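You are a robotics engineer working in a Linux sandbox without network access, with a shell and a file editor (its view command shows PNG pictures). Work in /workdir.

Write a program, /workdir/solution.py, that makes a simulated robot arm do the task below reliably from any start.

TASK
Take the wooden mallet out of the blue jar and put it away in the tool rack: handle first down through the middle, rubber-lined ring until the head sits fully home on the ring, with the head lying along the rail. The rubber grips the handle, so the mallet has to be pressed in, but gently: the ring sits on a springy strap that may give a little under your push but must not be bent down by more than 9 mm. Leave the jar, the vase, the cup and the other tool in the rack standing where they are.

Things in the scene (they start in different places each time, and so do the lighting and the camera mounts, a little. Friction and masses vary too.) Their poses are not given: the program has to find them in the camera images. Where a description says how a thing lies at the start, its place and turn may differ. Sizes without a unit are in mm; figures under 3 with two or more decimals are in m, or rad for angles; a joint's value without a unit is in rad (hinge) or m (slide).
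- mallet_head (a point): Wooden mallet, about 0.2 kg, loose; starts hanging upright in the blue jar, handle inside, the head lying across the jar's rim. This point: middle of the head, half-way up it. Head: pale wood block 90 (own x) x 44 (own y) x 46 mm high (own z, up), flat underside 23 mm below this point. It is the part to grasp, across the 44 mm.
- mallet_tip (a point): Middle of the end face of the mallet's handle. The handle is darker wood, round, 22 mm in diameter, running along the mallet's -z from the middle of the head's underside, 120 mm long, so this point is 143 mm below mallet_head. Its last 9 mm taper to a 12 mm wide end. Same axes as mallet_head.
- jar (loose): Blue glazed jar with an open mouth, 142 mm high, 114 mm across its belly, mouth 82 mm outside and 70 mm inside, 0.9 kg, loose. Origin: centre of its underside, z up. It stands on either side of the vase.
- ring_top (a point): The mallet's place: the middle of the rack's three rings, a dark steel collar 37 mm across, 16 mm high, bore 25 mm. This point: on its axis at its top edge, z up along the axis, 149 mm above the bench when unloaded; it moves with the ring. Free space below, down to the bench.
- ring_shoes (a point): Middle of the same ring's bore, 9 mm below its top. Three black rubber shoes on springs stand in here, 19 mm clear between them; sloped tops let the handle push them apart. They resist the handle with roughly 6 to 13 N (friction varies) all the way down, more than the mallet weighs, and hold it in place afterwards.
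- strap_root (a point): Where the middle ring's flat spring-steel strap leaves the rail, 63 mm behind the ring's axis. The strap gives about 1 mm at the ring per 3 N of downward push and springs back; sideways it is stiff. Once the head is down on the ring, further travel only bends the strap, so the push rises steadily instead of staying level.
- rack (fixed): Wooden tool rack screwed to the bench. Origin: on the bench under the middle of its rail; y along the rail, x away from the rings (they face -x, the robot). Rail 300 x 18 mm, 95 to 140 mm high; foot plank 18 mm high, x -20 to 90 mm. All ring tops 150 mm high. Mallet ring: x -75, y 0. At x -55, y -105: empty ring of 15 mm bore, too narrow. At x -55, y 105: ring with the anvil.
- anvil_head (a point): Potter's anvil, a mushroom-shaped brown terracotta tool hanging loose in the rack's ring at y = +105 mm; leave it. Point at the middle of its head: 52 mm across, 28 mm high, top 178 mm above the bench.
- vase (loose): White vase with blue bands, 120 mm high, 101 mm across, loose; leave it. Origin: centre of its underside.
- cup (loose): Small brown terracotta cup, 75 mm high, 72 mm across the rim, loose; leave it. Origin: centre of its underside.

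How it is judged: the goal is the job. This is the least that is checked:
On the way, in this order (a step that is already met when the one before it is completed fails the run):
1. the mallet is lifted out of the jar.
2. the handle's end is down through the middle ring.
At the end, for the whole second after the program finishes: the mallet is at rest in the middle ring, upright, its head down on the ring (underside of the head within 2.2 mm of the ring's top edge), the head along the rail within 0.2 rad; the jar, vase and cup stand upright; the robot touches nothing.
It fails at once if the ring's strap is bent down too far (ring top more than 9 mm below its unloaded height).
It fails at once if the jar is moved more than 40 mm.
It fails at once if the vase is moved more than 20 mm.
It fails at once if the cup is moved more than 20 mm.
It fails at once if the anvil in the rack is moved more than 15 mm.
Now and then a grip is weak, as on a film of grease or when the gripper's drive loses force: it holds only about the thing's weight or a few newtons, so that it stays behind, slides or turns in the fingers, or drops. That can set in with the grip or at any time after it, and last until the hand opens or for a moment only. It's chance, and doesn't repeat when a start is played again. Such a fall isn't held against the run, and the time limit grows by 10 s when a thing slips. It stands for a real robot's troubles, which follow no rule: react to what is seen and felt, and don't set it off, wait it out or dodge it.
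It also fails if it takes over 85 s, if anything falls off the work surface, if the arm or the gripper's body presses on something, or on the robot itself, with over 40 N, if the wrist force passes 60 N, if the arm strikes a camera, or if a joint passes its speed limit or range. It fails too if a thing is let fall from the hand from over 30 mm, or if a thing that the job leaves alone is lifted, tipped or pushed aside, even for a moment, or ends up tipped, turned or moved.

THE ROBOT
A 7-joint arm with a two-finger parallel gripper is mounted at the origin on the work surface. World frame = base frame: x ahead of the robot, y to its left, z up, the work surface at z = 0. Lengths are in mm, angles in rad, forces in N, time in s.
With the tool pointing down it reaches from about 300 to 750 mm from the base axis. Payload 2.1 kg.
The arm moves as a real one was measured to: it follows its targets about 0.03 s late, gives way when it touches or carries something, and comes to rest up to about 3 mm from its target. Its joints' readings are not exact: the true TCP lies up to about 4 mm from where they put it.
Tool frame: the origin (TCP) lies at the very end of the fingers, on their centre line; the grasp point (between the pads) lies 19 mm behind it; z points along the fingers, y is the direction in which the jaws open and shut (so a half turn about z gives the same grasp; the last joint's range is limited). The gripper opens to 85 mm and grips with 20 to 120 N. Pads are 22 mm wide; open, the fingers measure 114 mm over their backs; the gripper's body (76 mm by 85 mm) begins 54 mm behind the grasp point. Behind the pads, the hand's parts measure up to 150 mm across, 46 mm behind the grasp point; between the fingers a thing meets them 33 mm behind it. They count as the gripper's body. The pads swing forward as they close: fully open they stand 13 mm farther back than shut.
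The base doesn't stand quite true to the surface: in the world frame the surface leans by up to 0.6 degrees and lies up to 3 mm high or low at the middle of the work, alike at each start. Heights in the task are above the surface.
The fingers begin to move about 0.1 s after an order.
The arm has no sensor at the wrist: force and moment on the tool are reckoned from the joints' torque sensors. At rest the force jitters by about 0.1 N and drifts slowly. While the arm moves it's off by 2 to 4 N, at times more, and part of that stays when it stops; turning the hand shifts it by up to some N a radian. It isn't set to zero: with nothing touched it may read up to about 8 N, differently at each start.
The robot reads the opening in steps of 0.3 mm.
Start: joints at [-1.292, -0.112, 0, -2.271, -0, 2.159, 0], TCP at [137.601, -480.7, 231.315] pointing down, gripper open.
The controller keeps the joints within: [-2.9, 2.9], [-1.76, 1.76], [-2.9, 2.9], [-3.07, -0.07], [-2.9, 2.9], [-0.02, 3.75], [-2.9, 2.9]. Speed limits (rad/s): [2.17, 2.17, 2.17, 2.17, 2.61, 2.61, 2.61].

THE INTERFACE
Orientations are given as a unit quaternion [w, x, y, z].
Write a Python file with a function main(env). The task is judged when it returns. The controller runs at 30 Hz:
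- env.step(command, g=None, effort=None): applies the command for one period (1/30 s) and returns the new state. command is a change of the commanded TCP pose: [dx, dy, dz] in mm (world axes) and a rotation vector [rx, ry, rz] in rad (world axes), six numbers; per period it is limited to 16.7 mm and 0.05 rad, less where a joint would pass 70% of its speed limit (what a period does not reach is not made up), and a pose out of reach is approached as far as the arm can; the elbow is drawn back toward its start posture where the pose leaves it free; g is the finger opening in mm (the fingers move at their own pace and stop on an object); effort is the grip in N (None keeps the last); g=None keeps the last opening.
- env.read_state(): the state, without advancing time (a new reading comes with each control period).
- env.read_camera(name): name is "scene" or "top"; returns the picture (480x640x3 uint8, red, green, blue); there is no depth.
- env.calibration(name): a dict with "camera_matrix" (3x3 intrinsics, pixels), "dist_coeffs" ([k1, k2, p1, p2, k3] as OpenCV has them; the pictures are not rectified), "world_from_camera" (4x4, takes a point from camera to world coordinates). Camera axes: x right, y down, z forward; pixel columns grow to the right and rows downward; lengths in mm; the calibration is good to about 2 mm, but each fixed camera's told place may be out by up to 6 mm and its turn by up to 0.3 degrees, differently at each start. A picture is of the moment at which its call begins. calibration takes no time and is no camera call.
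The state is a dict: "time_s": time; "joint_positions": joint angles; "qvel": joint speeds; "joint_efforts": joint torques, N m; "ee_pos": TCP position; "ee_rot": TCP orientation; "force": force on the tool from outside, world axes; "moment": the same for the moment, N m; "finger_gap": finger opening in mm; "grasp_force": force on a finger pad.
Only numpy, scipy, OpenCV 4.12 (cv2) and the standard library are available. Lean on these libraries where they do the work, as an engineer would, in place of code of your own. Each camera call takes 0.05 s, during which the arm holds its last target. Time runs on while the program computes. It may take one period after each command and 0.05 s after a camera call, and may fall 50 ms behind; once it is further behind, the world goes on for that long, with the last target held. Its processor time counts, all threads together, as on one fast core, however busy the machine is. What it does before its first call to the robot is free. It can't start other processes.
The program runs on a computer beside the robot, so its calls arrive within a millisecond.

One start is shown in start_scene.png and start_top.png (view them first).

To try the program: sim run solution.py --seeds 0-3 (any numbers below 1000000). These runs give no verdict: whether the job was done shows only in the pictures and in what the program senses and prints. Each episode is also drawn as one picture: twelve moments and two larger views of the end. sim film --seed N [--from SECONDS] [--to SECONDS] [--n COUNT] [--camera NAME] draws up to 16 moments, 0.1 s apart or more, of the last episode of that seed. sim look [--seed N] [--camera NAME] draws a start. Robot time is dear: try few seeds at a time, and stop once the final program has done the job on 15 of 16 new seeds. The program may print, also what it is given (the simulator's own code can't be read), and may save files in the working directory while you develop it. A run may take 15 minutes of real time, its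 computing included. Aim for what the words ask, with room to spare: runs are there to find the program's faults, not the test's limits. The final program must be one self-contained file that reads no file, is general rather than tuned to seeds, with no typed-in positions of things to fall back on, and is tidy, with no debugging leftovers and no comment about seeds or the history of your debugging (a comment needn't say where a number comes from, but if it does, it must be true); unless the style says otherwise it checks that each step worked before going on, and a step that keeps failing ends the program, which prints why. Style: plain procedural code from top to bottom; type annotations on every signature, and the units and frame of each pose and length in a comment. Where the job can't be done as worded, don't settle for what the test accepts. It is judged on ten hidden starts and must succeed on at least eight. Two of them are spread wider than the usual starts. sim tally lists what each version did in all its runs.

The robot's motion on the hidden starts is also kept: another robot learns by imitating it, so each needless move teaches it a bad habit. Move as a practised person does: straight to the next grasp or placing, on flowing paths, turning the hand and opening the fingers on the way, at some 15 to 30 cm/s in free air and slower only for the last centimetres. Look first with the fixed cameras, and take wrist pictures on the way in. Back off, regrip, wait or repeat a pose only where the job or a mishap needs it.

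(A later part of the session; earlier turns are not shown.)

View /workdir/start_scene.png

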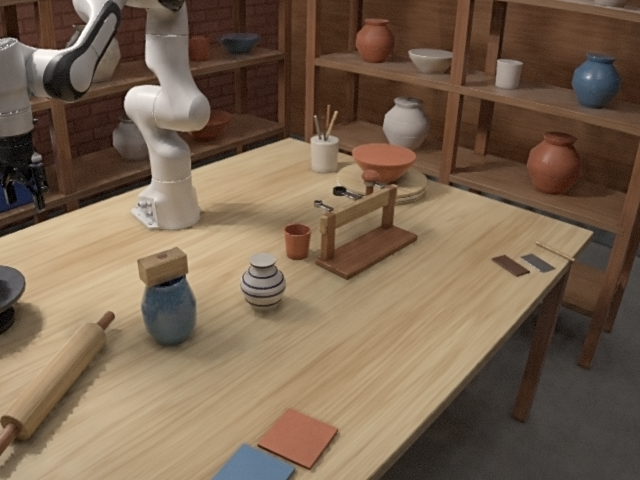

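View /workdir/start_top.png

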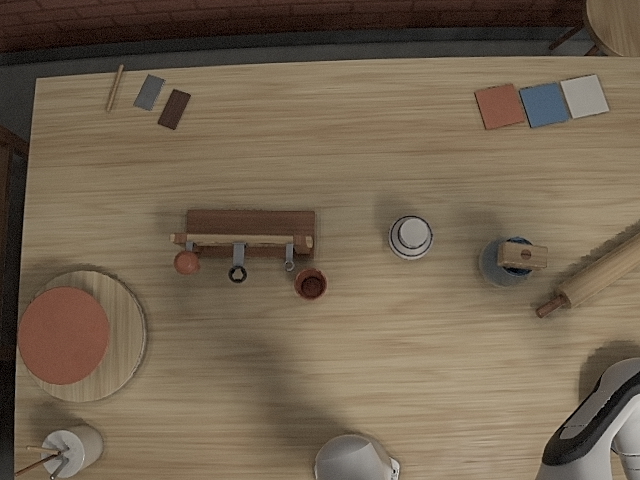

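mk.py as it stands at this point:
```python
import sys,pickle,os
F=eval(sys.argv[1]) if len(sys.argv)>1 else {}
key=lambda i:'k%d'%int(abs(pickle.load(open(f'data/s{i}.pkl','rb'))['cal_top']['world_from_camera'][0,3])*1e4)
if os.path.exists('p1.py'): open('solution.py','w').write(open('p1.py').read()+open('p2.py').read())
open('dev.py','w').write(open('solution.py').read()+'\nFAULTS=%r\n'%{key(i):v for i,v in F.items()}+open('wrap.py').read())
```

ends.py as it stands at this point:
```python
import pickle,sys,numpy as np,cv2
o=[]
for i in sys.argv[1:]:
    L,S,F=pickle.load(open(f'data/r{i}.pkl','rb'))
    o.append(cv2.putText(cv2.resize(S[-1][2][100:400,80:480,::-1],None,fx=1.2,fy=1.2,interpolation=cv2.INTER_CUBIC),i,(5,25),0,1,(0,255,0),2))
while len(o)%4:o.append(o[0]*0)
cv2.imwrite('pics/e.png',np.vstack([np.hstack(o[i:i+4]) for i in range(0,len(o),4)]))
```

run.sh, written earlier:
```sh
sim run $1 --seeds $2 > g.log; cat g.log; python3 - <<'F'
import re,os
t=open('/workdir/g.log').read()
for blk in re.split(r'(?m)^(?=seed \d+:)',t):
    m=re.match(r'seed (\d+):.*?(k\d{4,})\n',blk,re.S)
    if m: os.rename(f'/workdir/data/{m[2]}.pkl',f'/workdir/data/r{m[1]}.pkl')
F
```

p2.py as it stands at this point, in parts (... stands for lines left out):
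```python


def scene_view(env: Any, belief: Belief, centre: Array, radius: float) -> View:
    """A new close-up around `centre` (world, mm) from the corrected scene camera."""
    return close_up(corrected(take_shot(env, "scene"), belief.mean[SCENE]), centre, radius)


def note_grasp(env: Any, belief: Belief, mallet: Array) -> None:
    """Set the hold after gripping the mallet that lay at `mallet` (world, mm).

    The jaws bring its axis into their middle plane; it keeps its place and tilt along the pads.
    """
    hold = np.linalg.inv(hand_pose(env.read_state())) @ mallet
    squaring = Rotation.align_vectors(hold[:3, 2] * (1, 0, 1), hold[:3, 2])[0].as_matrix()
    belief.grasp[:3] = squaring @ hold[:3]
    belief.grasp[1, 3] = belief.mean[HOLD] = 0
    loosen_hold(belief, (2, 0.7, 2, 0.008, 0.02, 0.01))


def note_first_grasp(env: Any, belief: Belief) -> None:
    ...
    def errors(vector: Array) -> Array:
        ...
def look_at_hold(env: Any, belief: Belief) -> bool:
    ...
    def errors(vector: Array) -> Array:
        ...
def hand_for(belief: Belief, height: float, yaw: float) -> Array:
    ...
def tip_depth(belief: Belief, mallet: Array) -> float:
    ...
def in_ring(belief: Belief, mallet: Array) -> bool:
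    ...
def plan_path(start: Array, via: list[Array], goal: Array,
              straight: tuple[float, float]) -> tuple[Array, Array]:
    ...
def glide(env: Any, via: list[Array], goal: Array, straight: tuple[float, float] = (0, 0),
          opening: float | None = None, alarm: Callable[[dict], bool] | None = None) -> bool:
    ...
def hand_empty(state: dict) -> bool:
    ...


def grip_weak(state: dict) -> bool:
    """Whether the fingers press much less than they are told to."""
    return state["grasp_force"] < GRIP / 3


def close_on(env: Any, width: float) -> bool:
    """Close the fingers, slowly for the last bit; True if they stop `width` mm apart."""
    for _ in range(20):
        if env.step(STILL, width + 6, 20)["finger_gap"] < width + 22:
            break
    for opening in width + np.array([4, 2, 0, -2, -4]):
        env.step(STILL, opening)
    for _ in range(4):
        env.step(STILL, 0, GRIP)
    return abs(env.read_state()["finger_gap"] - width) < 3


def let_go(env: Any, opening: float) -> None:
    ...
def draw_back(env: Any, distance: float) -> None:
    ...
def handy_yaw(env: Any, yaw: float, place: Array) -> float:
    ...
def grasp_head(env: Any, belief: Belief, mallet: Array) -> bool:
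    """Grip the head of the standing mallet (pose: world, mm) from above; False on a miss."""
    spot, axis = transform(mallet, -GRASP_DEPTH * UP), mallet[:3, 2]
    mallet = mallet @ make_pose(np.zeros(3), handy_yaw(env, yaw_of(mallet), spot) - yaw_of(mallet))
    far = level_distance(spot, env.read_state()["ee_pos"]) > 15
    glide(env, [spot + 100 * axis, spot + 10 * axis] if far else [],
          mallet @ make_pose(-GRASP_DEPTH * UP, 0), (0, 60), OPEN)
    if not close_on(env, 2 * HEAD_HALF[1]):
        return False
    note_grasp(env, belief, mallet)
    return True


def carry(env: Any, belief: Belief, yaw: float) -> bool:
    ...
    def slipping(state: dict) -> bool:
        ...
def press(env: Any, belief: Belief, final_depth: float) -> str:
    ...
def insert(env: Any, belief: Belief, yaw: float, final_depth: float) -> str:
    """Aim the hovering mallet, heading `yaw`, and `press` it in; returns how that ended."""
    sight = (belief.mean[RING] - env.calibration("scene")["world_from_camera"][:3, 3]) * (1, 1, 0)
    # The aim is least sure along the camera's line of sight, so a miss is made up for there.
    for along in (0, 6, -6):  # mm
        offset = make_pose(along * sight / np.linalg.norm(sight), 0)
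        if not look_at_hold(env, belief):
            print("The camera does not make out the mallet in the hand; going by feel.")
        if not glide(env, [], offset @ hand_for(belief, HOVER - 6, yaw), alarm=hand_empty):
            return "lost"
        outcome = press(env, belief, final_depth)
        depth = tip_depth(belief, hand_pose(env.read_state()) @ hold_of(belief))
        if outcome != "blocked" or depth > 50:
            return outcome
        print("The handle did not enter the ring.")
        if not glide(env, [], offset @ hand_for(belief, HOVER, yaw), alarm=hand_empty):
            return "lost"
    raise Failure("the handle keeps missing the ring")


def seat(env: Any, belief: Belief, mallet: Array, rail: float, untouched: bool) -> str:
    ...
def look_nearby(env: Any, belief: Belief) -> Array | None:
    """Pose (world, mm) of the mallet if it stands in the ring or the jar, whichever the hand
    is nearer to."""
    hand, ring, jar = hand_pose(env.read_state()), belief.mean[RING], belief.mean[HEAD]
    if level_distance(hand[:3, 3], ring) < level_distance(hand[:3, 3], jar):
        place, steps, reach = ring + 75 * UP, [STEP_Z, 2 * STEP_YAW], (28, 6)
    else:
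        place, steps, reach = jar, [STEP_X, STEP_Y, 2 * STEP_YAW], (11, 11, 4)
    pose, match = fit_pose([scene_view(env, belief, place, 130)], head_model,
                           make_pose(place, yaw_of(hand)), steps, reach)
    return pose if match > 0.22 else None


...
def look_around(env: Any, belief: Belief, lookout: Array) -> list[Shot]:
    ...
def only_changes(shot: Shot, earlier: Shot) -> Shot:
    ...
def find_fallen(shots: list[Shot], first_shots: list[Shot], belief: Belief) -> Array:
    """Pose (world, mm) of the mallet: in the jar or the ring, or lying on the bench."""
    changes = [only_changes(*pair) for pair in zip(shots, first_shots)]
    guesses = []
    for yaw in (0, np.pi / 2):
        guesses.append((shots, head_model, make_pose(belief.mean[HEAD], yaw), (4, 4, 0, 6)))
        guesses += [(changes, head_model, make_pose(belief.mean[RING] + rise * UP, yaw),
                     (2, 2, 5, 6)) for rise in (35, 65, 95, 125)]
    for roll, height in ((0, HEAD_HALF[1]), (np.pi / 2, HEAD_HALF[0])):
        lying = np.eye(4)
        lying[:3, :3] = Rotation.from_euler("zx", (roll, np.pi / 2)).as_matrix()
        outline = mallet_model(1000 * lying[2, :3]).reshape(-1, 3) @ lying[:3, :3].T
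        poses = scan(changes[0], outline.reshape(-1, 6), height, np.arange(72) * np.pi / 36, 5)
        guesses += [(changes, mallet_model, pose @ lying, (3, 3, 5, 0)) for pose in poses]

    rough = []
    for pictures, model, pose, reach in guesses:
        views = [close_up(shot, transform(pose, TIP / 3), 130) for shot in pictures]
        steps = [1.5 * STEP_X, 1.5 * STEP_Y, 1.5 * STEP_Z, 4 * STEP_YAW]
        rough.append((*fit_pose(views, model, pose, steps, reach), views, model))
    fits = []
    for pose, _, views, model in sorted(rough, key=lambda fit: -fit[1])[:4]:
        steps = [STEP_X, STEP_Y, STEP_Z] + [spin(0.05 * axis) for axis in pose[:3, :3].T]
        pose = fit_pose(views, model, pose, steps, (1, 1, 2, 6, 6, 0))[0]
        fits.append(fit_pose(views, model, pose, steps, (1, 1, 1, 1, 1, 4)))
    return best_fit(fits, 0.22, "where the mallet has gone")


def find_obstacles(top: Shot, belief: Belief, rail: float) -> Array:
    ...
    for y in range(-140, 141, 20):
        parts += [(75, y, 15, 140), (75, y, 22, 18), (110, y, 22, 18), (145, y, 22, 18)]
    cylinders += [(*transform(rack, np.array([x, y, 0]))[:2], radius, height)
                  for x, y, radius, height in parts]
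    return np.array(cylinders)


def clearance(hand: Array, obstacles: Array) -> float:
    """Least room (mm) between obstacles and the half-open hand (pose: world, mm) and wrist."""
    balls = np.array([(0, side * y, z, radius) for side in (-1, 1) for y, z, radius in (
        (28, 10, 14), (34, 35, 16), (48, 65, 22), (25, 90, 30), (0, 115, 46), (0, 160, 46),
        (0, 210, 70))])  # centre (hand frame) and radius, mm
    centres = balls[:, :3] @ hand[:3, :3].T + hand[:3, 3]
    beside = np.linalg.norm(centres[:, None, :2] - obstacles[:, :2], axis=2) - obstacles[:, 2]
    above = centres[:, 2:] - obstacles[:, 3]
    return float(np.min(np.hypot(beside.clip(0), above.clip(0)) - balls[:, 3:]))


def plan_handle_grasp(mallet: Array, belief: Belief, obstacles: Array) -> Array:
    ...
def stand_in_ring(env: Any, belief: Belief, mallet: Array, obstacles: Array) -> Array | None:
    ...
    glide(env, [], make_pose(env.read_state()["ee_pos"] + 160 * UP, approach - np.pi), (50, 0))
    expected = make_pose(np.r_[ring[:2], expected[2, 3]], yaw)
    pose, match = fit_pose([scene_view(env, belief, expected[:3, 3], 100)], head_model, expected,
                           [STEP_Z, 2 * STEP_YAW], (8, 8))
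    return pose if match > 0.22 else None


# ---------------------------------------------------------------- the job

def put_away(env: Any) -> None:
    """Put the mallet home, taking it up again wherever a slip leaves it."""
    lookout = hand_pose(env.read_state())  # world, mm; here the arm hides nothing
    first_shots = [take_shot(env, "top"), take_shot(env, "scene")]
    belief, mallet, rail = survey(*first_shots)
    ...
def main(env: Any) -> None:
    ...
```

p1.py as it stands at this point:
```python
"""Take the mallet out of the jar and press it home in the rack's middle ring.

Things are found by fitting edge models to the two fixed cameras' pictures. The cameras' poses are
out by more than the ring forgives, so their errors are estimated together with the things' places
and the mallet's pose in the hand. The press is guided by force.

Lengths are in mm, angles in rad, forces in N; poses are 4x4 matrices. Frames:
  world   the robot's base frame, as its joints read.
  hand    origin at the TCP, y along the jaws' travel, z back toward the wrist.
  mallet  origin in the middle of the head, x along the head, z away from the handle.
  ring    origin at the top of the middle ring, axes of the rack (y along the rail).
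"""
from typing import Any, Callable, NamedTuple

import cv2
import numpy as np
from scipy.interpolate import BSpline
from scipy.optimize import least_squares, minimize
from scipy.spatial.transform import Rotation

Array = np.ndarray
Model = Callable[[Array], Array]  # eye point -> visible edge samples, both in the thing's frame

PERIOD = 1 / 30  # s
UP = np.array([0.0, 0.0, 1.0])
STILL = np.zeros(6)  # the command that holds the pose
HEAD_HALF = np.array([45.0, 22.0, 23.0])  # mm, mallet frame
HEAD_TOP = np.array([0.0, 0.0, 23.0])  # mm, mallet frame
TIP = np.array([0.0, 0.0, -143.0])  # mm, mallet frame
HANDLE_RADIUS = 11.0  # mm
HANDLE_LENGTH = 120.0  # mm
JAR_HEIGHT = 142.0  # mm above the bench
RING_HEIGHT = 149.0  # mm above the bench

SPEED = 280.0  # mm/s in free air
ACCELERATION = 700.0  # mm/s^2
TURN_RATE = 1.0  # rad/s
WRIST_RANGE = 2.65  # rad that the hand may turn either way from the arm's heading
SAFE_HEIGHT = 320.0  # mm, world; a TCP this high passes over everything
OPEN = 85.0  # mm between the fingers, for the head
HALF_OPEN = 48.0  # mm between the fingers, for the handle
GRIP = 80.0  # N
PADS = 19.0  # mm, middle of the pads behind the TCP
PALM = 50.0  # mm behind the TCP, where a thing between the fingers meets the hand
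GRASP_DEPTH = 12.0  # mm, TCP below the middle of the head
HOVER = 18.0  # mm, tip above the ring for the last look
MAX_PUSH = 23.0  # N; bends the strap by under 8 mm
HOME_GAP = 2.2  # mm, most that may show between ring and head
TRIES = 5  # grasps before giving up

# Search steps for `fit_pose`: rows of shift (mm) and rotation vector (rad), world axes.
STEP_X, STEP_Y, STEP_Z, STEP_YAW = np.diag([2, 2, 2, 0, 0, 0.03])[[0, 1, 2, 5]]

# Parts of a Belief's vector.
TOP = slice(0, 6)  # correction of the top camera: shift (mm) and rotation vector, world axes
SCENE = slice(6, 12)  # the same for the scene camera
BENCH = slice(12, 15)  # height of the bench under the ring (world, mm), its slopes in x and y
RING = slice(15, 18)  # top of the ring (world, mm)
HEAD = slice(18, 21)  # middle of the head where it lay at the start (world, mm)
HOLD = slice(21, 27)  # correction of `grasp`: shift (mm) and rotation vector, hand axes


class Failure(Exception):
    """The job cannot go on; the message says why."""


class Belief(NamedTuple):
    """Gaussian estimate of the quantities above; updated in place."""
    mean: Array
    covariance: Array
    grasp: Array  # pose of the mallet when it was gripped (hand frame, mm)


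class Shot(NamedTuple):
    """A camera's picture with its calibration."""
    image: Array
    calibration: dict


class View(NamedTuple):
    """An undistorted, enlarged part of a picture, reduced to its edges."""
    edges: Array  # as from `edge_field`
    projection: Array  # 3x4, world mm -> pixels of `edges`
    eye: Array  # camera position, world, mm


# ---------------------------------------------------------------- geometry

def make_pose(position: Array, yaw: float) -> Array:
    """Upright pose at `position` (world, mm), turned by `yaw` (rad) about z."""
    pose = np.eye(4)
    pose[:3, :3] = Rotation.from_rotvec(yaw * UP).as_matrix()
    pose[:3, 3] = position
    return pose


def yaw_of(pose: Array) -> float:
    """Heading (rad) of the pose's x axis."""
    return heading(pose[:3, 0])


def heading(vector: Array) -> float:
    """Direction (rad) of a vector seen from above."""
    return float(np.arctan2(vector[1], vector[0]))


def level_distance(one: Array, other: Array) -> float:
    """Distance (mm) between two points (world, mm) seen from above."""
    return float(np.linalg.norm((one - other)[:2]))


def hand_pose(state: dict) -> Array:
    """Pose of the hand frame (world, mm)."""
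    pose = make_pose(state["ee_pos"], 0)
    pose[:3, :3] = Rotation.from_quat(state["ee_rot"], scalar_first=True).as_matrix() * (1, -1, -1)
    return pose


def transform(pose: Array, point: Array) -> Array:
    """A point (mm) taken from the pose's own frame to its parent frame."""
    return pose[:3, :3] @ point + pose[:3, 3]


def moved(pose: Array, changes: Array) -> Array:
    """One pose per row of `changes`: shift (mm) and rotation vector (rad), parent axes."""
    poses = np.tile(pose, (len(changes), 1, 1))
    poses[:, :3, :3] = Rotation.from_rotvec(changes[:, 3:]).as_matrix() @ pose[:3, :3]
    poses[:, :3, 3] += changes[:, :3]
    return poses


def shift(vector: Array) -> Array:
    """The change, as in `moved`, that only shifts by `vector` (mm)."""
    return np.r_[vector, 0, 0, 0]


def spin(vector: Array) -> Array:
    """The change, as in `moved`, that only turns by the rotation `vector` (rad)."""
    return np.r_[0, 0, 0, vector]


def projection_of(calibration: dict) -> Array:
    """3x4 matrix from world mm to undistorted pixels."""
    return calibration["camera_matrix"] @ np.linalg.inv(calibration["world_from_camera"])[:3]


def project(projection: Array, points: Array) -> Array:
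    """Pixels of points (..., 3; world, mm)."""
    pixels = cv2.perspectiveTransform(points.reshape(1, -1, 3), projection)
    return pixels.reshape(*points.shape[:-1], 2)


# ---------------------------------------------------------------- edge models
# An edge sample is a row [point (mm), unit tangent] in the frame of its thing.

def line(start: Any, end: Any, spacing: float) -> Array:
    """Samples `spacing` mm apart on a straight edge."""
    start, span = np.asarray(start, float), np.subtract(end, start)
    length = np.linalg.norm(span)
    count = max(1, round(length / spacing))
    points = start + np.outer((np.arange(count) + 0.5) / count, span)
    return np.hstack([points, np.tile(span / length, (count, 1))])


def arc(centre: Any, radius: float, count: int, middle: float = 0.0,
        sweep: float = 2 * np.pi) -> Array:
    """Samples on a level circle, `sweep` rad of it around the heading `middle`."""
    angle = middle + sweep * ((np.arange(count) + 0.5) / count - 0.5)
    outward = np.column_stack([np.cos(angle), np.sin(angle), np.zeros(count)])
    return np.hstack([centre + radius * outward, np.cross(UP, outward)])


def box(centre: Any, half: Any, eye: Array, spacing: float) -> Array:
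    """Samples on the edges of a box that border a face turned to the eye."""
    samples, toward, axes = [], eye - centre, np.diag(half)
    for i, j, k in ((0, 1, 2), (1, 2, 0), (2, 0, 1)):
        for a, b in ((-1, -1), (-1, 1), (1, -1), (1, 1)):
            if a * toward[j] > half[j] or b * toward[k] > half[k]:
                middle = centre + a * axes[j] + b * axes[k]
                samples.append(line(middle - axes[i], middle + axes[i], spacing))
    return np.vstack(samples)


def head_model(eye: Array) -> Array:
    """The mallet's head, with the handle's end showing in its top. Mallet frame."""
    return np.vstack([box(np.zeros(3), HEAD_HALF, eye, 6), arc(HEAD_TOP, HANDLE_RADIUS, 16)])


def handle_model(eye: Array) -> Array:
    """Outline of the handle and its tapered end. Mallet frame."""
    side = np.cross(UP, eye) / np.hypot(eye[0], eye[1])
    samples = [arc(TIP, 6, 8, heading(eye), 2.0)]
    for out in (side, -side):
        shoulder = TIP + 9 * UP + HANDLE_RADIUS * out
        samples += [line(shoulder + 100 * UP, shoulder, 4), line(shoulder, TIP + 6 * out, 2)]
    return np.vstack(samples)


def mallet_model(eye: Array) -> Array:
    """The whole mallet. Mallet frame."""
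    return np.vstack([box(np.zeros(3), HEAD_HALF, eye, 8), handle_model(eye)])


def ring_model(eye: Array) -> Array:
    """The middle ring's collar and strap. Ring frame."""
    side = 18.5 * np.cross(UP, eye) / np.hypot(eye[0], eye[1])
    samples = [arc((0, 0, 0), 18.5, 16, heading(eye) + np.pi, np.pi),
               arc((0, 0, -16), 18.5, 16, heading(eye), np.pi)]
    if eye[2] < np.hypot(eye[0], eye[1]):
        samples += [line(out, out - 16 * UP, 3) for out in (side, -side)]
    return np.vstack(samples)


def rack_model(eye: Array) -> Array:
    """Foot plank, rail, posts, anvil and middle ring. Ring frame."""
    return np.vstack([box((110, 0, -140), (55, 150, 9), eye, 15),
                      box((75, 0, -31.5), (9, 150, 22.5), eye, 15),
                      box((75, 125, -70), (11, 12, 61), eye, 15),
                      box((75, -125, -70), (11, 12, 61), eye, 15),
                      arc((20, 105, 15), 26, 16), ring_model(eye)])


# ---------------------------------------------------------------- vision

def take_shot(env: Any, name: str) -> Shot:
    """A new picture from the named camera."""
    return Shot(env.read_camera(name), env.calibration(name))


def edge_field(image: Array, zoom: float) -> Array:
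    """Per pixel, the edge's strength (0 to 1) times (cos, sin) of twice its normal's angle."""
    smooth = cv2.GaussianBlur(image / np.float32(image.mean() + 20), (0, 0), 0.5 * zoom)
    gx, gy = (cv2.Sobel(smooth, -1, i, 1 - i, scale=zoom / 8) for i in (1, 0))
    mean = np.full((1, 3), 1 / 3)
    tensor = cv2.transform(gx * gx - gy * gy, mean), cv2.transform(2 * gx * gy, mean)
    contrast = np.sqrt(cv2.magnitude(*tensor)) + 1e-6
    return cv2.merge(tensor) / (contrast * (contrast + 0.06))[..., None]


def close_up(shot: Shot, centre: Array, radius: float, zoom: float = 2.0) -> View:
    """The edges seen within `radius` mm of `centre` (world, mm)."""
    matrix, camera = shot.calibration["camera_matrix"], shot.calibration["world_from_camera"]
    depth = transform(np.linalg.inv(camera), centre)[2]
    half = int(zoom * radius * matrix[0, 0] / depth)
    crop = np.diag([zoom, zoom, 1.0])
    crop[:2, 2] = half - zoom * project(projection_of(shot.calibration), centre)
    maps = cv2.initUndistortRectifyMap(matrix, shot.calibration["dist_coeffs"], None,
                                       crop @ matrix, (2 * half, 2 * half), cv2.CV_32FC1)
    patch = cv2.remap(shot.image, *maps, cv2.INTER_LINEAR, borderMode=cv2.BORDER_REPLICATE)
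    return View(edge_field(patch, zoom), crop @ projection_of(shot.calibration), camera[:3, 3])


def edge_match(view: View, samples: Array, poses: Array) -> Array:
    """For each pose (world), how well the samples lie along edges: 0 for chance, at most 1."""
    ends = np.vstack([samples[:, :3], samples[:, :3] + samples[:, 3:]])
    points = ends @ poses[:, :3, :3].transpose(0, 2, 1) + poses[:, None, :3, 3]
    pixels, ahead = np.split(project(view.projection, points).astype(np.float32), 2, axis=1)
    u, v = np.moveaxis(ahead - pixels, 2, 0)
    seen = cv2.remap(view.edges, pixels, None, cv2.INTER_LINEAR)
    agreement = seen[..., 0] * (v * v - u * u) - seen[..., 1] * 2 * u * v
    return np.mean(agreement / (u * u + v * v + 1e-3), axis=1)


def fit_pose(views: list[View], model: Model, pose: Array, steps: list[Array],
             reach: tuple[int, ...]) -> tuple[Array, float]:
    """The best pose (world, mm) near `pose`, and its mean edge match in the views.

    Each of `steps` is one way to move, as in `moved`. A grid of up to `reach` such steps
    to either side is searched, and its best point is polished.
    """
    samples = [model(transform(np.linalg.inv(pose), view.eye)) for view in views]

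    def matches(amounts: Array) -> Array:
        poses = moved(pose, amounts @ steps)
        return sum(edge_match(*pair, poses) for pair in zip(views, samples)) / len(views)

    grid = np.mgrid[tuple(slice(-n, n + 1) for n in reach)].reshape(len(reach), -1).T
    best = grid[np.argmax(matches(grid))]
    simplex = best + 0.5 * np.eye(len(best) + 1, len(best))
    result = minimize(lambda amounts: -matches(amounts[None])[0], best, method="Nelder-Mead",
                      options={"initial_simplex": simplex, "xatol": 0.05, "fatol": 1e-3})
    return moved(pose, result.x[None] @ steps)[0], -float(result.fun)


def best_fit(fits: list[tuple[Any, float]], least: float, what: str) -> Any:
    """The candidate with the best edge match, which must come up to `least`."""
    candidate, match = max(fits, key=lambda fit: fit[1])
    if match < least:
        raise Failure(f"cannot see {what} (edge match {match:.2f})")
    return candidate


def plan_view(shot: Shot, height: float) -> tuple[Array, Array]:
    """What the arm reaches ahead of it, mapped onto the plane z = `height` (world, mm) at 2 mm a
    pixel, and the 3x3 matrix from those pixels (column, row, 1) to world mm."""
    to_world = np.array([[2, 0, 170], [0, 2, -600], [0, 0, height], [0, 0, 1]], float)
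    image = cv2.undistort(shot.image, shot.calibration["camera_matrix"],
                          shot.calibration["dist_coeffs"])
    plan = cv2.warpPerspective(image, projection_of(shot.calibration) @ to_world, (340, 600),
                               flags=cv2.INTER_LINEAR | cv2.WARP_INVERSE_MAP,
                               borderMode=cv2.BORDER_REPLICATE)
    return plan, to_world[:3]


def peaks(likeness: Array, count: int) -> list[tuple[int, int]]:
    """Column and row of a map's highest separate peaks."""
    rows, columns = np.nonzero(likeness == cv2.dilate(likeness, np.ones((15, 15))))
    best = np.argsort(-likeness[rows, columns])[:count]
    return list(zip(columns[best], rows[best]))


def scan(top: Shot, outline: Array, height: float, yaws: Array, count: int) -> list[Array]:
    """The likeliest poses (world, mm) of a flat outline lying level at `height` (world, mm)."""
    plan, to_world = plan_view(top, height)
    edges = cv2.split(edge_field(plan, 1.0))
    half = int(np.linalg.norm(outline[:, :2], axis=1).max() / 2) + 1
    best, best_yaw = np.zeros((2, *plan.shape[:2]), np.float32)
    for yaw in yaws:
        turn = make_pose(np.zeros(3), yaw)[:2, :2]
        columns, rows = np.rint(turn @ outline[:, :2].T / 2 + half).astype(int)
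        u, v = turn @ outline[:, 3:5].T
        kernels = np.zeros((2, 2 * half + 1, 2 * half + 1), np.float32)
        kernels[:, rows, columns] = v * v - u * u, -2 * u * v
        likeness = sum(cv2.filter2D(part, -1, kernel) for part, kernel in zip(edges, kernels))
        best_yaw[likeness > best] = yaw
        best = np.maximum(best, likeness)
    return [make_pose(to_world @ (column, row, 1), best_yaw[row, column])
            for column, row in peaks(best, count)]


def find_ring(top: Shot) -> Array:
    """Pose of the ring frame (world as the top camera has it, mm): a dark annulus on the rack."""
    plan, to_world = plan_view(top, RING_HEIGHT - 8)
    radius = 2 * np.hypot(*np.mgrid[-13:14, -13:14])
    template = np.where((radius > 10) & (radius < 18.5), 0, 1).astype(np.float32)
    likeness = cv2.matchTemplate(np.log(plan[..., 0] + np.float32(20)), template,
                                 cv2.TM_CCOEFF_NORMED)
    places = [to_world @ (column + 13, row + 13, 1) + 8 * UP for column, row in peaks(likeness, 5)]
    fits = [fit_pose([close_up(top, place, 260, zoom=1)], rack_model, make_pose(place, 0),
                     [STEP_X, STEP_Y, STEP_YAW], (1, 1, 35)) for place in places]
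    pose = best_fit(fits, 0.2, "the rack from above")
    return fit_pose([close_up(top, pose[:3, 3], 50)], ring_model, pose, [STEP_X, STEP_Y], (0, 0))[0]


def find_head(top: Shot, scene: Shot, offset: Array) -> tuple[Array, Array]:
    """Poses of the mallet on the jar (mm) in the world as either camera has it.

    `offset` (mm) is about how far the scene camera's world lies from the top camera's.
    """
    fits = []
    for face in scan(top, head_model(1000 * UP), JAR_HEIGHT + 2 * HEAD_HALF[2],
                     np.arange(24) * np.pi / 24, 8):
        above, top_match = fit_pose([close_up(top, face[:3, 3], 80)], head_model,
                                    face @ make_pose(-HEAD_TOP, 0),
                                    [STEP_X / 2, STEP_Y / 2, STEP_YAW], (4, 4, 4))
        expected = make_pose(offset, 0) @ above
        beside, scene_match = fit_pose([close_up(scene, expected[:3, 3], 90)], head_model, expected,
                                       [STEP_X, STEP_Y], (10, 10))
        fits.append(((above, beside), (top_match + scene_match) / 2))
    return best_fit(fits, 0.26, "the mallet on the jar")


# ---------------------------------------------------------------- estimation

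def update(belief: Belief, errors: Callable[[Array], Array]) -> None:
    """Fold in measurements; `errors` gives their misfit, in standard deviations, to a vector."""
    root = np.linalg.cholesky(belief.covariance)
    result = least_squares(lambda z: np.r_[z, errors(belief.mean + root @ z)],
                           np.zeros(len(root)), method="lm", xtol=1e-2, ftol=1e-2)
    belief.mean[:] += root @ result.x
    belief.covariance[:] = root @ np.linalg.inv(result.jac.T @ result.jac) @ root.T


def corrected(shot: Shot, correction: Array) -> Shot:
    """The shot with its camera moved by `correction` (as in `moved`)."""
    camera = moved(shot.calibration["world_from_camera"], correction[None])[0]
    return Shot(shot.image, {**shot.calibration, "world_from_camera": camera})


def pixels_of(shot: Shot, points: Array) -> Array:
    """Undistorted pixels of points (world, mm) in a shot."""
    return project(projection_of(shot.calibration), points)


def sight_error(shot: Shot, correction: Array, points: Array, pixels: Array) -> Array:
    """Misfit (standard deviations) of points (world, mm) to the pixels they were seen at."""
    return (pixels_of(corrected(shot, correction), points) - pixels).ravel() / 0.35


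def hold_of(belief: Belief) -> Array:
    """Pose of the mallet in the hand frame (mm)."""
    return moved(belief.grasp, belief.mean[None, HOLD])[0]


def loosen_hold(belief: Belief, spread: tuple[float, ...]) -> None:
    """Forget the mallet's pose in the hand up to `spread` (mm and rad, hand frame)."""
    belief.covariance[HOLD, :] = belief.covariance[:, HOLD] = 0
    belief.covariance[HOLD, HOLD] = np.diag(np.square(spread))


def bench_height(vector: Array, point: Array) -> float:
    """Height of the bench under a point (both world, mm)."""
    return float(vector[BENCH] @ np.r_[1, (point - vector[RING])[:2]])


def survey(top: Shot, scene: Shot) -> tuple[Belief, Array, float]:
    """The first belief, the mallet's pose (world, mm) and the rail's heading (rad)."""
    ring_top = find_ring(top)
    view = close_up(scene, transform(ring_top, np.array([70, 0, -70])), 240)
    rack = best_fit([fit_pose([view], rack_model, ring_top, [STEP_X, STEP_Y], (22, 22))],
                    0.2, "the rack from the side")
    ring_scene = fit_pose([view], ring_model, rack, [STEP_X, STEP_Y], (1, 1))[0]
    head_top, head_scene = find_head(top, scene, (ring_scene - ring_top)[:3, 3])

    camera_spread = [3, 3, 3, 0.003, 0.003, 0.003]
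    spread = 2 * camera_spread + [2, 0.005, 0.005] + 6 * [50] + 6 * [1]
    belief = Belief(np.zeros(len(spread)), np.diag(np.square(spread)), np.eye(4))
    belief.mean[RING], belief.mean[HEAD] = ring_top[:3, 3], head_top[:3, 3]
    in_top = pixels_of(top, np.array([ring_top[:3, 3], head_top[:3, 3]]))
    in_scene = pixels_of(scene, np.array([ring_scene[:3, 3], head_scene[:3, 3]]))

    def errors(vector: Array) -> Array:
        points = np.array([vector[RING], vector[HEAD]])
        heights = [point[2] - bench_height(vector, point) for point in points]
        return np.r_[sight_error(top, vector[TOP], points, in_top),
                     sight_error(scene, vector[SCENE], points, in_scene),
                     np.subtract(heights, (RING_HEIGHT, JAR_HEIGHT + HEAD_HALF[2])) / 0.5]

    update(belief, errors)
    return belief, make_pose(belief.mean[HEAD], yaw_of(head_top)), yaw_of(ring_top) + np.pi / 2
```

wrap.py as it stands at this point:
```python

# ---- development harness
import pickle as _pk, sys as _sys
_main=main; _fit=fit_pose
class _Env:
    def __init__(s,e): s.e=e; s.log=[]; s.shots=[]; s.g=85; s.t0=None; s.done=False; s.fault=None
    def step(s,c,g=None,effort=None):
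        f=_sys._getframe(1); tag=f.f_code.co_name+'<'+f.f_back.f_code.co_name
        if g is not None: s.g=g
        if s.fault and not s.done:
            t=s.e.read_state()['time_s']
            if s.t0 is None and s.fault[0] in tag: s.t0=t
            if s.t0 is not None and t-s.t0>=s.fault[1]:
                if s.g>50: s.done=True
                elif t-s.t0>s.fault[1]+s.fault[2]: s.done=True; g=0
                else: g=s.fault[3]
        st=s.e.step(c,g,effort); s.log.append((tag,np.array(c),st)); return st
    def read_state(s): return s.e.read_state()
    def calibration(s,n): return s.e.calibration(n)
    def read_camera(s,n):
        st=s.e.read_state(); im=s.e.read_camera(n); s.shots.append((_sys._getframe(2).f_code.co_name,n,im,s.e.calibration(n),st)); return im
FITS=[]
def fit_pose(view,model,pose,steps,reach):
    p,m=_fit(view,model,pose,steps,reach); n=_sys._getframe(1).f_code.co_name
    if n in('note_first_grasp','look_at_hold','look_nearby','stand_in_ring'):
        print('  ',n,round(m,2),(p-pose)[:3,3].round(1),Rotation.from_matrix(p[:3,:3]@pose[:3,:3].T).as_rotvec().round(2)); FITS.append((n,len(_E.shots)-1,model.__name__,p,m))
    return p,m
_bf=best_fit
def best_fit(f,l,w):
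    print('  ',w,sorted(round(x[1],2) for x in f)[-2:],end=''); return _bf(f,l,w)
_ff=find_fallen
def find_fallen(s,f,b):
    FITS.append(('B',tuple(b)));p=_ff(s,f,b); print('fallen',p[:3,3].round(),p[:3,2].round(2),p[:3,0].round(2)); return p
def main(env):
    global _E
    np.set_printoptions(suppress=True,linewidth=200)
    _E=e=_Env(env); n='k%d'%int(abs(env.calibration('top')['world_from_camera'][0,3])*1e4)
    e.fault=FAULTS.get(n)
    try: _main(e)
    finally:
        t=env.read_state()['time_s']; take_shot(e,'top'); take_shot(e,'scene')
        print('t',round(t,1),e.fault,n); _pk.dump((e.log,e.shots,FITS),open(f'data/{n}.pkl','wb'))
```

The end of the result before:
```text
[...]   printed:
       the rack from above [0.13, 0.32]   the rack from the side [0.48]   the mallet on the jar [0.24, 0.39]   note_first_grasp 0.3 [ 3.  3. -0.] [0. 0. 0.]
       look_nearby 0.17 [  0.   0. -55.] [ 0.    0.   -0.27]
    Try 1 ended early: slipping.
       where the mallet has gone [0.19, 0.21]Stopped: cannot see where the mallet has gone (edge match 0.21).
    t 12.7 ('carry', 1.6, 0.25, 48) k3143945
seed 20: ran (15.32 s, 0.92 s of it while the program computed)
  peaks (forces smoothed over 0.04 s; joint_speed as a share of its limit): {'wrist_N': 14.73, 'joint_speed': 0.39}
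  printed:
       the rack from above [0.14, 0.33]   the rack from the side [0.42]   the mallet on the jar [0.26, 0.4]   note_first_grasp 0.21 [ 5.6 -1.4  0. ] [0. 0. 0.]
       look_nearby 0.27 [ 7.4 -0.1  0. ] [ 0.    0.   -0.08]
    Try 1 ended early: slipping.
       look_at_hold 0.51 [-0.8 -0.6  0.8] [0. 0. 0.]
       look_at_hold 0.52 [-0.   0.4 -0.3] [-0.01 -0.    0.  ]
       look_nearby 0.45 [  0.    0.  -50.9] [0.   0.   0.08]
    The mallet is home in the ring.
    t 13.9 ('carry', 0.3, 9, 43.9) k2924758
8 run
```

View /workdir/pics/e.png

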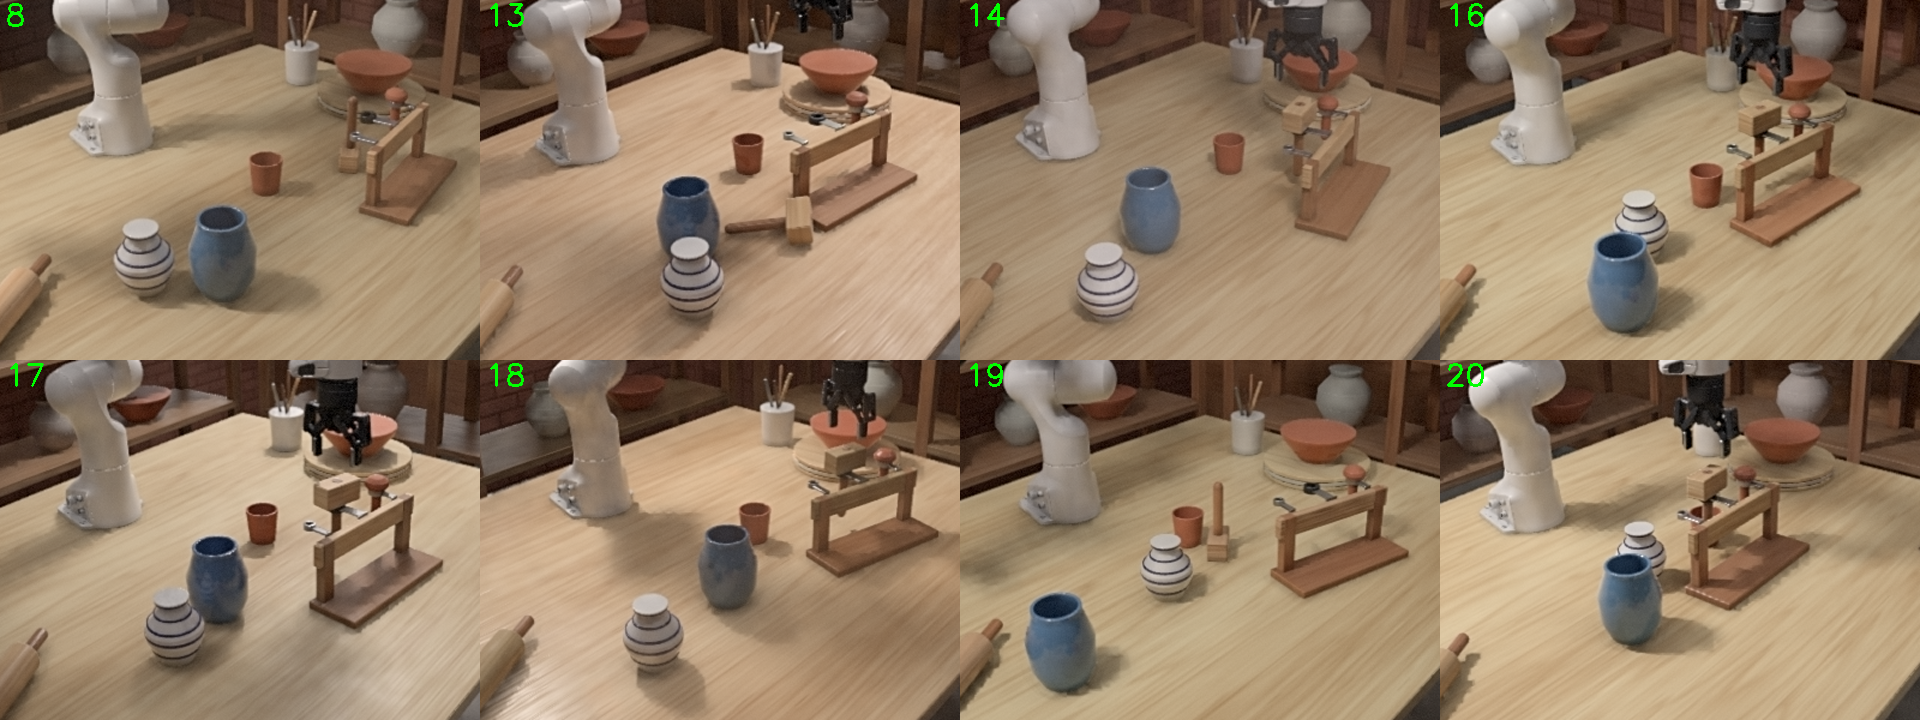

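```bash
cd /workdir; sim film --seed 13 --from 17 --to 29.2 --n 16; ls -t pics | head -1 | xargs -I{} cp pics/{} pics/last.png
```

View /workdir/pics/last.png

```text
picture: /workdir/pics/part_0_13.png
```

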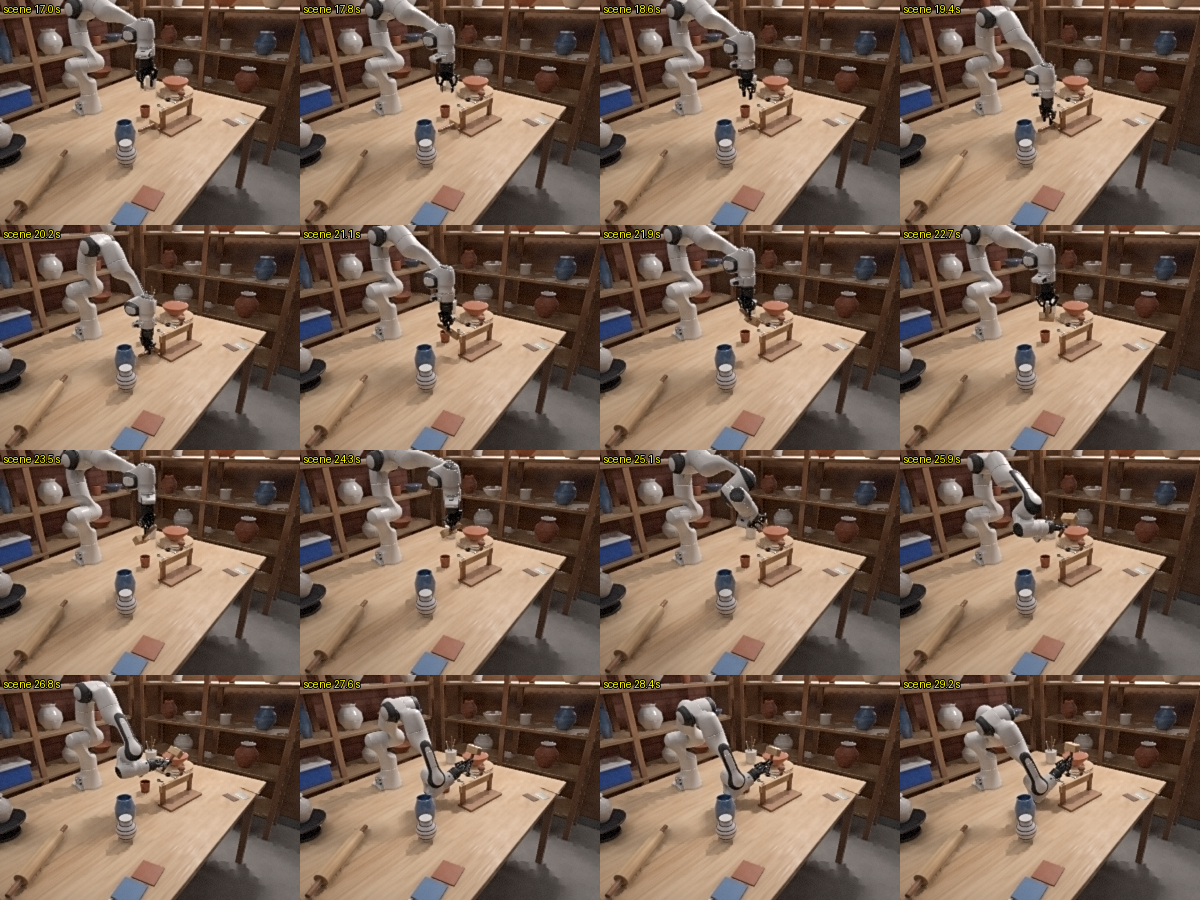

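```bash
cd /workdir; grep -c plan_way_out p2.py; python3 - <<'E'
t=open('p2.py').read()
a=t.index("def clearance"); b=t.index("# ---------------------------------------------------------------- the job")
t=t[:a]+'''def clearance(balls: Array, pose: Array, obstacles: Array) -> float:
    """Least room (mm) between the obstacles and a thing made of balls at `pose` (world, mm)."""
    centres = balls[:, :3] @ pose[:3, :3].T + pose[:3, 3]
    beside = np.linalg.norm(centres[:, None, :2] - obstacles[:, :2], axis=2) - obstacles[:, 2]
    above = centres[:, 2:] - obstacles[:, 3]
    return float(np.min(np.hypot(beside.clip(0), above.clip(0)) - balls[:, 3:]))


def plan_way_out(hand: Array, mallet: Array, obstacles: Array) -> Array | None:
    """The least shift (world, mm) of hand and gripped mallet from which both can rise freely."""
    for distance, angle in product((0, 25, 50, 75), np.arange(12) * np.pi / 6):
        pull = np.array([distance * np.cos(angle), distance * np.sin(angle), 35])
        there = make_pose(pull, 0)
        if min(clearance(HAND_BALLS, there @ hand, obstacles),
               clearance(MALLET_BALLS, there @ mallet, obstacles)) > 6:
            return pull
    return None


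def plan_pick_up(mallet: Array, belief: Belief, obstacles: Array) -> tuple[Array, Array]:
    """Hand pose (world, mm), x toward the tip, that grips a lying mallet's handle from above,
    and the shift (world, mm) that then brings it clear."""
    bearing = heading(mallet[:3, 3])
    turn = (heading(-mallet[:3, 2]) - bearing + np.pi) % (2 * np.pi) - np.pi
    yaw = bearing + np.clip(turn, -WRIST_RANGE, WRIST_RANGE)
    nearest = 50 if abs(mallet[2, 0]) > 0.3 else 43  # mm from the head's middle; more if on end
    for lean, further in product((0, 0.2, -0.2, 0.4, -0.4), (0, 10, 20, 30)):
        spot = transform(mallet, -(nearest + further) * UP)
        spot[2] = max(spot[2] + 3, bench_height(belief.mean, spot) + PADS + 6 + 20 * abs(lean))
        pads = make_pose(spot, yaw)
        hand = moved(pads, spin(lean * pads[:3, 0])[None])[0] @ make_pose(-PADS * UP, 0)
        way_in = [hand @ make_pose(back * UP, 0) for back in range(0, 150, 25)]
        if min(clearance(HAND_BALLS, pose, obstacles) for pose in way_in) > 6:
            pull = plan_way_out(hand, mallet, obstacles)
            if pull is not None:
                return hand, pull
    raise Failure("the fallen mallet lies too close to other things to be picked up")


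def pick_up(env: Any, belief: Belief, mallet: Array, obstacles: Array) -> bool:
    """Lift the lying mallet (pose: world, mm) by its handle; False if it doesn't come along."""
    grasp, pull = plan_pick_up(mallet, belief, obstacles)
    # Going by way of the wrist's middle position keeps each turn within the last joint's range.
    overhead = make_pose(transform(grasp, 290 * UP), heading(grasp[:3, 3]))
    glide(env, [], overhead, opening=HALF_OPEN)
    glide(env, [], grasp @ make_pose(200 * UP, 0))
    glide(env, [], grasp)
    if not close_on(env, 2 * HANDLE_RADIUS, FIRM_GRIP):
        let_go(env, HALF_OPEN)
        draw_back(env, 240)
        glide(env, [], overhead)
        return False
    note_grasp(env, belief, mallet)
    clear = grasp[:3, 3] + pull
    glide(env, [grasp[:3, 3] + 25 * UP, clear, clear + 30 * UP],
          make_pose(pull + 210 * UP, 0) @ grasp)
    glide(env, [], overhead)
    return not hand_empty(env.read_state())


def stand_in_ring(env: Any, belief: Belief) -> Array | None:
    """Turn the mallet, held by its handle, upright and leave it standing in the ring.

    Returns its new pose (world, mm), or None if it isn't seen there.
    """
    # The hand comes in level and at a slant to the arm, where no joint is near its limit.
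    approach = heading(belief.mean[RING]) + 0.85
    yaw = approach - heading(-hold_of(belief)[2, :3])
    goal = hand_for(belief, HOVER, yaw)
    glide(env, [goal[:3, 3] + 110 * UP], goal, (0, 40))
    insert(env, belief, yaw, 30)
    height = (hand_pose(env.read_state()) @ hold_of(belief))[2, 3]
    let_go(env, HALF_OPEN)
    draw_back(env, 95)
    glide(env, [], make_pose(env.read_state()["ee_pos"] + 160 * UP, approach - np.pi), (50, 0))
    return see_head(env, belief, make_pose(np.r_[belief.mean[RING][:2], height], yaw),
                    [STEP_Z, 2 * STEP_YAW], (8, 8))


'''+t[b:]
a=t.index("def scene_view"); b=t.index("def note_grasp")
t=t[:a]+'''def see_head(env: Any, belief: Belief, guess: Array, steps: list[Array],
             reach: tuple[int, ...]) -> Array | None:
    """The mallet's pose near `guess` (world, mm), if the scene camera sees its head there."""
    shot = corrected(take_shot(env, "scene"), belief.mean[SCENE])
    pose, match = fit_pose([close_up(shot, guess[:3, 3], 130)], head_model, guess, steps, reach)
    return pose if match > 0.21 else None


'''+t[b:]
t=t.replace('''    pose, match = fit_pose([scene_view(env, belief, place, 130)], head_model,
                           make_pose(place, yaw_of(hand)), steps, reach)
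    return pose if match > 0.22 else None
''','''    return see_head(env, belief, make_pose(place, yaw_of(hand)), steps, reach)
''')
t=t.replace("def close_on(env: Any, width: float)","def close_on(env: Any, width: float, grip: float)").replace("env.step(STILL, 0, GRIP)","env.step(STILL, 0, grip)").replace("close_on(env, 2 * HEAD_HALF[1])","close_on(env, 2 * HEAD_HALF[1], GRIP)").replace('"""Close the fingers, slowly for the last bit; True if they stop `width` mm apart."""','"""Close the fingers softly, then grip with `grip` N; True if they stop `width` mm apart."""')
t=t.replace('''        if not glide(env, [], offset @ hand_for(belief, HOVER - 6, yaw), alarm=hand_empty):
''','''        aimed = offset @ hand_for(belief, HOVER - 6, yaw)
        if abs(np.arccos(np.clip(aimed[2, 2], -1, 1)) - np.arccos(belief.grasp[2, 2])) > most_tilt:
            raise Failure("the mallet has turned too far in the fingers")
        if not glide(env, [], aimed, alarm=hand_empty):
''').replace("if abs(np.arccos(np.clip(aimed[2, 2], -1, 1)) - np.arccos(belief.grasp[2, 2])) > most_tilt:","if transform(aimed, WRIST)[2] - final_depth < RING_HEIGHT + 20:").replace('"the mallet has turned too far in the fingers"','"the mallet has turned so far in the fingers that the wrist has no room"')
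t=t.replace('''        guesses += [(changes, mallet_model, pose @ lying, (3, 3, 5, 0)) for pose in poses]
''','''        guesses += [(changes, mallet_model, pose @ lying, (3, 3, 5, 0)) for pose in poses]
    upside_down = make_pose(-HEAD_TOP, 0) @ np.diag([1, -1, -1, 1])
    poses = scan(changes[0], head_model(1000 * UP), 2 * HEAD_HALF[2], np.arange(24) * np.pi / 24, 3)
    guesses += [(changes, mallet_model, pose @ upside_down, (4, 4, 1, 1)) for pose in poses]
''').replace("in the jar or the ring, or lying on the bench","in the jar, in the ring or on the bench")
open('p2.py','w').write(t)
s=open('p1.py').read()
s=s.replace("from typing","from itertools import product\nfrom typing").replace("GRIP = 80.0  # N\n","GRIP = 80.0  # N, on the head\nFIRM_GRIP = 120.0  # N, on the round handle\nWRIST = np.array([0.0, 0.0, 280.0])  # mm, hand frame\n")
s=s.replace("# Search steps",'''# Balls that cover the half-open hand and the mallet: rows of centre (own frame) and radius, mm.
HAND_BALLS = np.array([(0, side * y, z, radius) for side in (-1, 1) for y, z, radius in (
    (28, 10, 14), (34, 35, 16), (48, 65, 22), (25, 90, 30), (0, 115, 46), (0, 160, 46),
    (0, 210, 70))])
MALLET_BALLS = np.array([(x, 0, 0, 32) for x in (-23, 0, 23)]
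                        + [(0, 0, z, 13) for z in range(-135, -30, 20)])

# Search steps''')
open('p1.py','w').write(s)
w=open('wrap.py').read().replace("'look_nearby'","'see_head'")
w=w.replace("s.shots.append((","s.dump(); s.shots.append((").replace("    def read_state(s)","    def dump(s):\n        if s.fault and len(s.shots)>7: print(s.n); _pk.dump((s.log,s.shots,FITS),open(f'data/{s.n}.pkl','wb'))\n    def read_state(s)").replace("e.fault=FAULTS.get(n)","e.fault=FAULTS.get(n); e.n=n")
open('wrap.py','w').write(w)
E
python3 mk.py "{13:('carry',1.0,.25,48),14:('carry',1.4,.25,48),21:('carry',1.15,.25,48),18:('carry',1.1,.25,48)}"; sh run.sh dev.py 13,14,18,21 | grep -v -e drawn ; python3 ends.py 13 14 18 21
```

View /workdir/pics/e.png

```text
0
seed 13: stopped at 14.48 s: the program stopped with an error, or used up its computing time (14.48 s, 5.28 s of it while the program computed)
  peaks (forces smoothed over 0.04 s; joint_speed as a share of its limit): {'wrist_N': 4.44, 'joint_speed': 0.28}
  printed:
    Traceback (most recent call last):
      File "/workdir/dev.py", line 989, in main
        try: _main(e)
             ~~~~~^^^
      File "/workdir/dev.py", line 943, in main
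        put_away(env)
        ~~~~~~~~^^^^^
      File "/workdir/dev.py", line 920, in put_away
        mallet = stand_in_ring(env, belief, mallet, find_obstacles(shots[0], belief, rail))
    TypeError: stand_in_ring() takes 2 positional arguments but 4 were given
       the rack from above [0.12, 0.34]   the rack from the side [0.43]   the mallet on the jar [0.3, 0.37]   note_first_grasp 0.22 [-0.1  2.2 -0. ] [0. 0. 0.]
       see_head 0.16 [ 22.7 -16.7   0. ] [ 0.    0.   -0.14]
    Try 1 ended early: slipping.
       where the mallet has gone [0.28, 0.41]fallen [504. 107.  21.] [ 0.19  0.98 -0.02] [-0.98  0.19  0.02]
    t 14.4 ('carry', 1.0, 0.25, 48) k3173978
seed 14: stopped at 15.17 s: the program stopped with an error, or used up its computing time (15.17 s, 5.87 s of it while the program computed)
  peaks (forces smoothed over 0.04 s; joint_speed as a share of its limit): {'wrist_N': 4.42, 'joint_speed': 0.33}
  printed:
    Traceback (most recent call last):
      File "/workdir/dev.py", line 989, in main
        try: _main(e)
             ~~~~~^^^
      File "/workdir/dev.py", line 943, in main
        put_away(env)
        ~~~~~~~~^^^^^
      File "/workdir/dev.py", line 920, in put_away
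        mallet = stand_in_ring(env, belief, mallet, find_obstacles(shots[0], belief, rail))
    TypeError: stand_in_ring() takes 2 positional arguments but 4 were given
       the rack from above [0.13, 0.32]   the rack from the side [0.37]   the mallet on the jar [0.24, 0.4]   note_first_grasp 0.2 [1.8 0.2 0. ] [0. 0. 0.]
       see_head 0.11 [  0.    0.  -27.1] [ 0.    0.   -0.44]
    Try 1 ended early: slipping.
       where the mallet has gone [0.3, 0.34]fallen [524. 119.  20.] [0.28 0.96 0.06] [-0.96  0.28 -0.05]
    t 15.1 ('carry', 1.4, 0.25, 48) k3225289
seed 18: stopped at 14.22 s: the program stopped with an error, or used up its computing time (14.22 s, 4.79 s of it while the program computed)
  peaks (forces smoothed over 0.04 s; joint_speed as a share of its limit): {'wrist_N': 4.62, 'joint_speed': 0.3}
  printed:
    Traceback (most recent call last):
      File "/workdir/dev.py", line 989, in main
        try: _main(e)
             ~~~~~^^^
      File "/workdir/dev.py", line 943, in main
        put_away(env)
        ~~~~~~~~^^^^^
      File "/workdir/dev.py", line 920, in put_away
        mallet = stand_in_ring(env, belief, mallet, find_obstacles(shots[0], belief, rail))
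    TypeError: stand_in_ring() takes 2 positional arguments but 4 were given
       the rack from above [0.15, 0.37]   the rack from the side [0.45]   the mallet on the jar [0.26, 0.4]   note_first_grasp 0.17 [-0.2 -1.   0. ] [0. 0. 0.]
       see_head 0.16 [ 27.1 -20.6   0. ] [ 0.    0.   -0.03]
    Try 1 ended early: slipping.
       where the mallet has gone [0.29, 0.43]fallen [498. 148.  41.] [-0.7   0.71 -0.01] [-0.02 -0.01  1.  ]
    t 14.1 ('carry', 1.1, 0.25, 48) k3241794
seed 21: ran (18.2 s, 0.7 s of it while the program computed)
  peaks (forces smoothed over 0.04 s; joint_speed as a share of its limit): {'wrist_N': 3.84, 'joint_speed': 0.48}
  printed:
       the rack from above [0.11, 0.27]   the rack from the side [0.46]   the mallet on the jar [0.24, 0.43]   note_first_grasp 0.16 [ 2.1 -0.1 -0. ] [0. 0. 0.]
       see_head 0.22 [ 0.  0. 26.] [ 0.   0.  -0.4]
    Try 1 ended early: slipping.
       see_head 0.23 [ 0.   0.  23.8] [ 0.   0.  -0.1]
    Try 2 ended early: missed.
       see_head 0.23 [ 0.  0. 26.] [0.   0.   0.12]
    Try 3 ended early: missed.
       see_head 0.24 [ 0.   0.  23.9] [ 0.    0.   -0.12]
    Try 4 ended early: missed.
       see_head 0.23 [ 0.  0. 24.] [ 0.  0. -0.]
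    Try 5 ended early: missed.
    Stopped: the mallet is not home after 5 tries.
    k3196055
    k3196055
    t 16.8 ('carry', 1.15, 0.25, 48) k3196055
4 run
```

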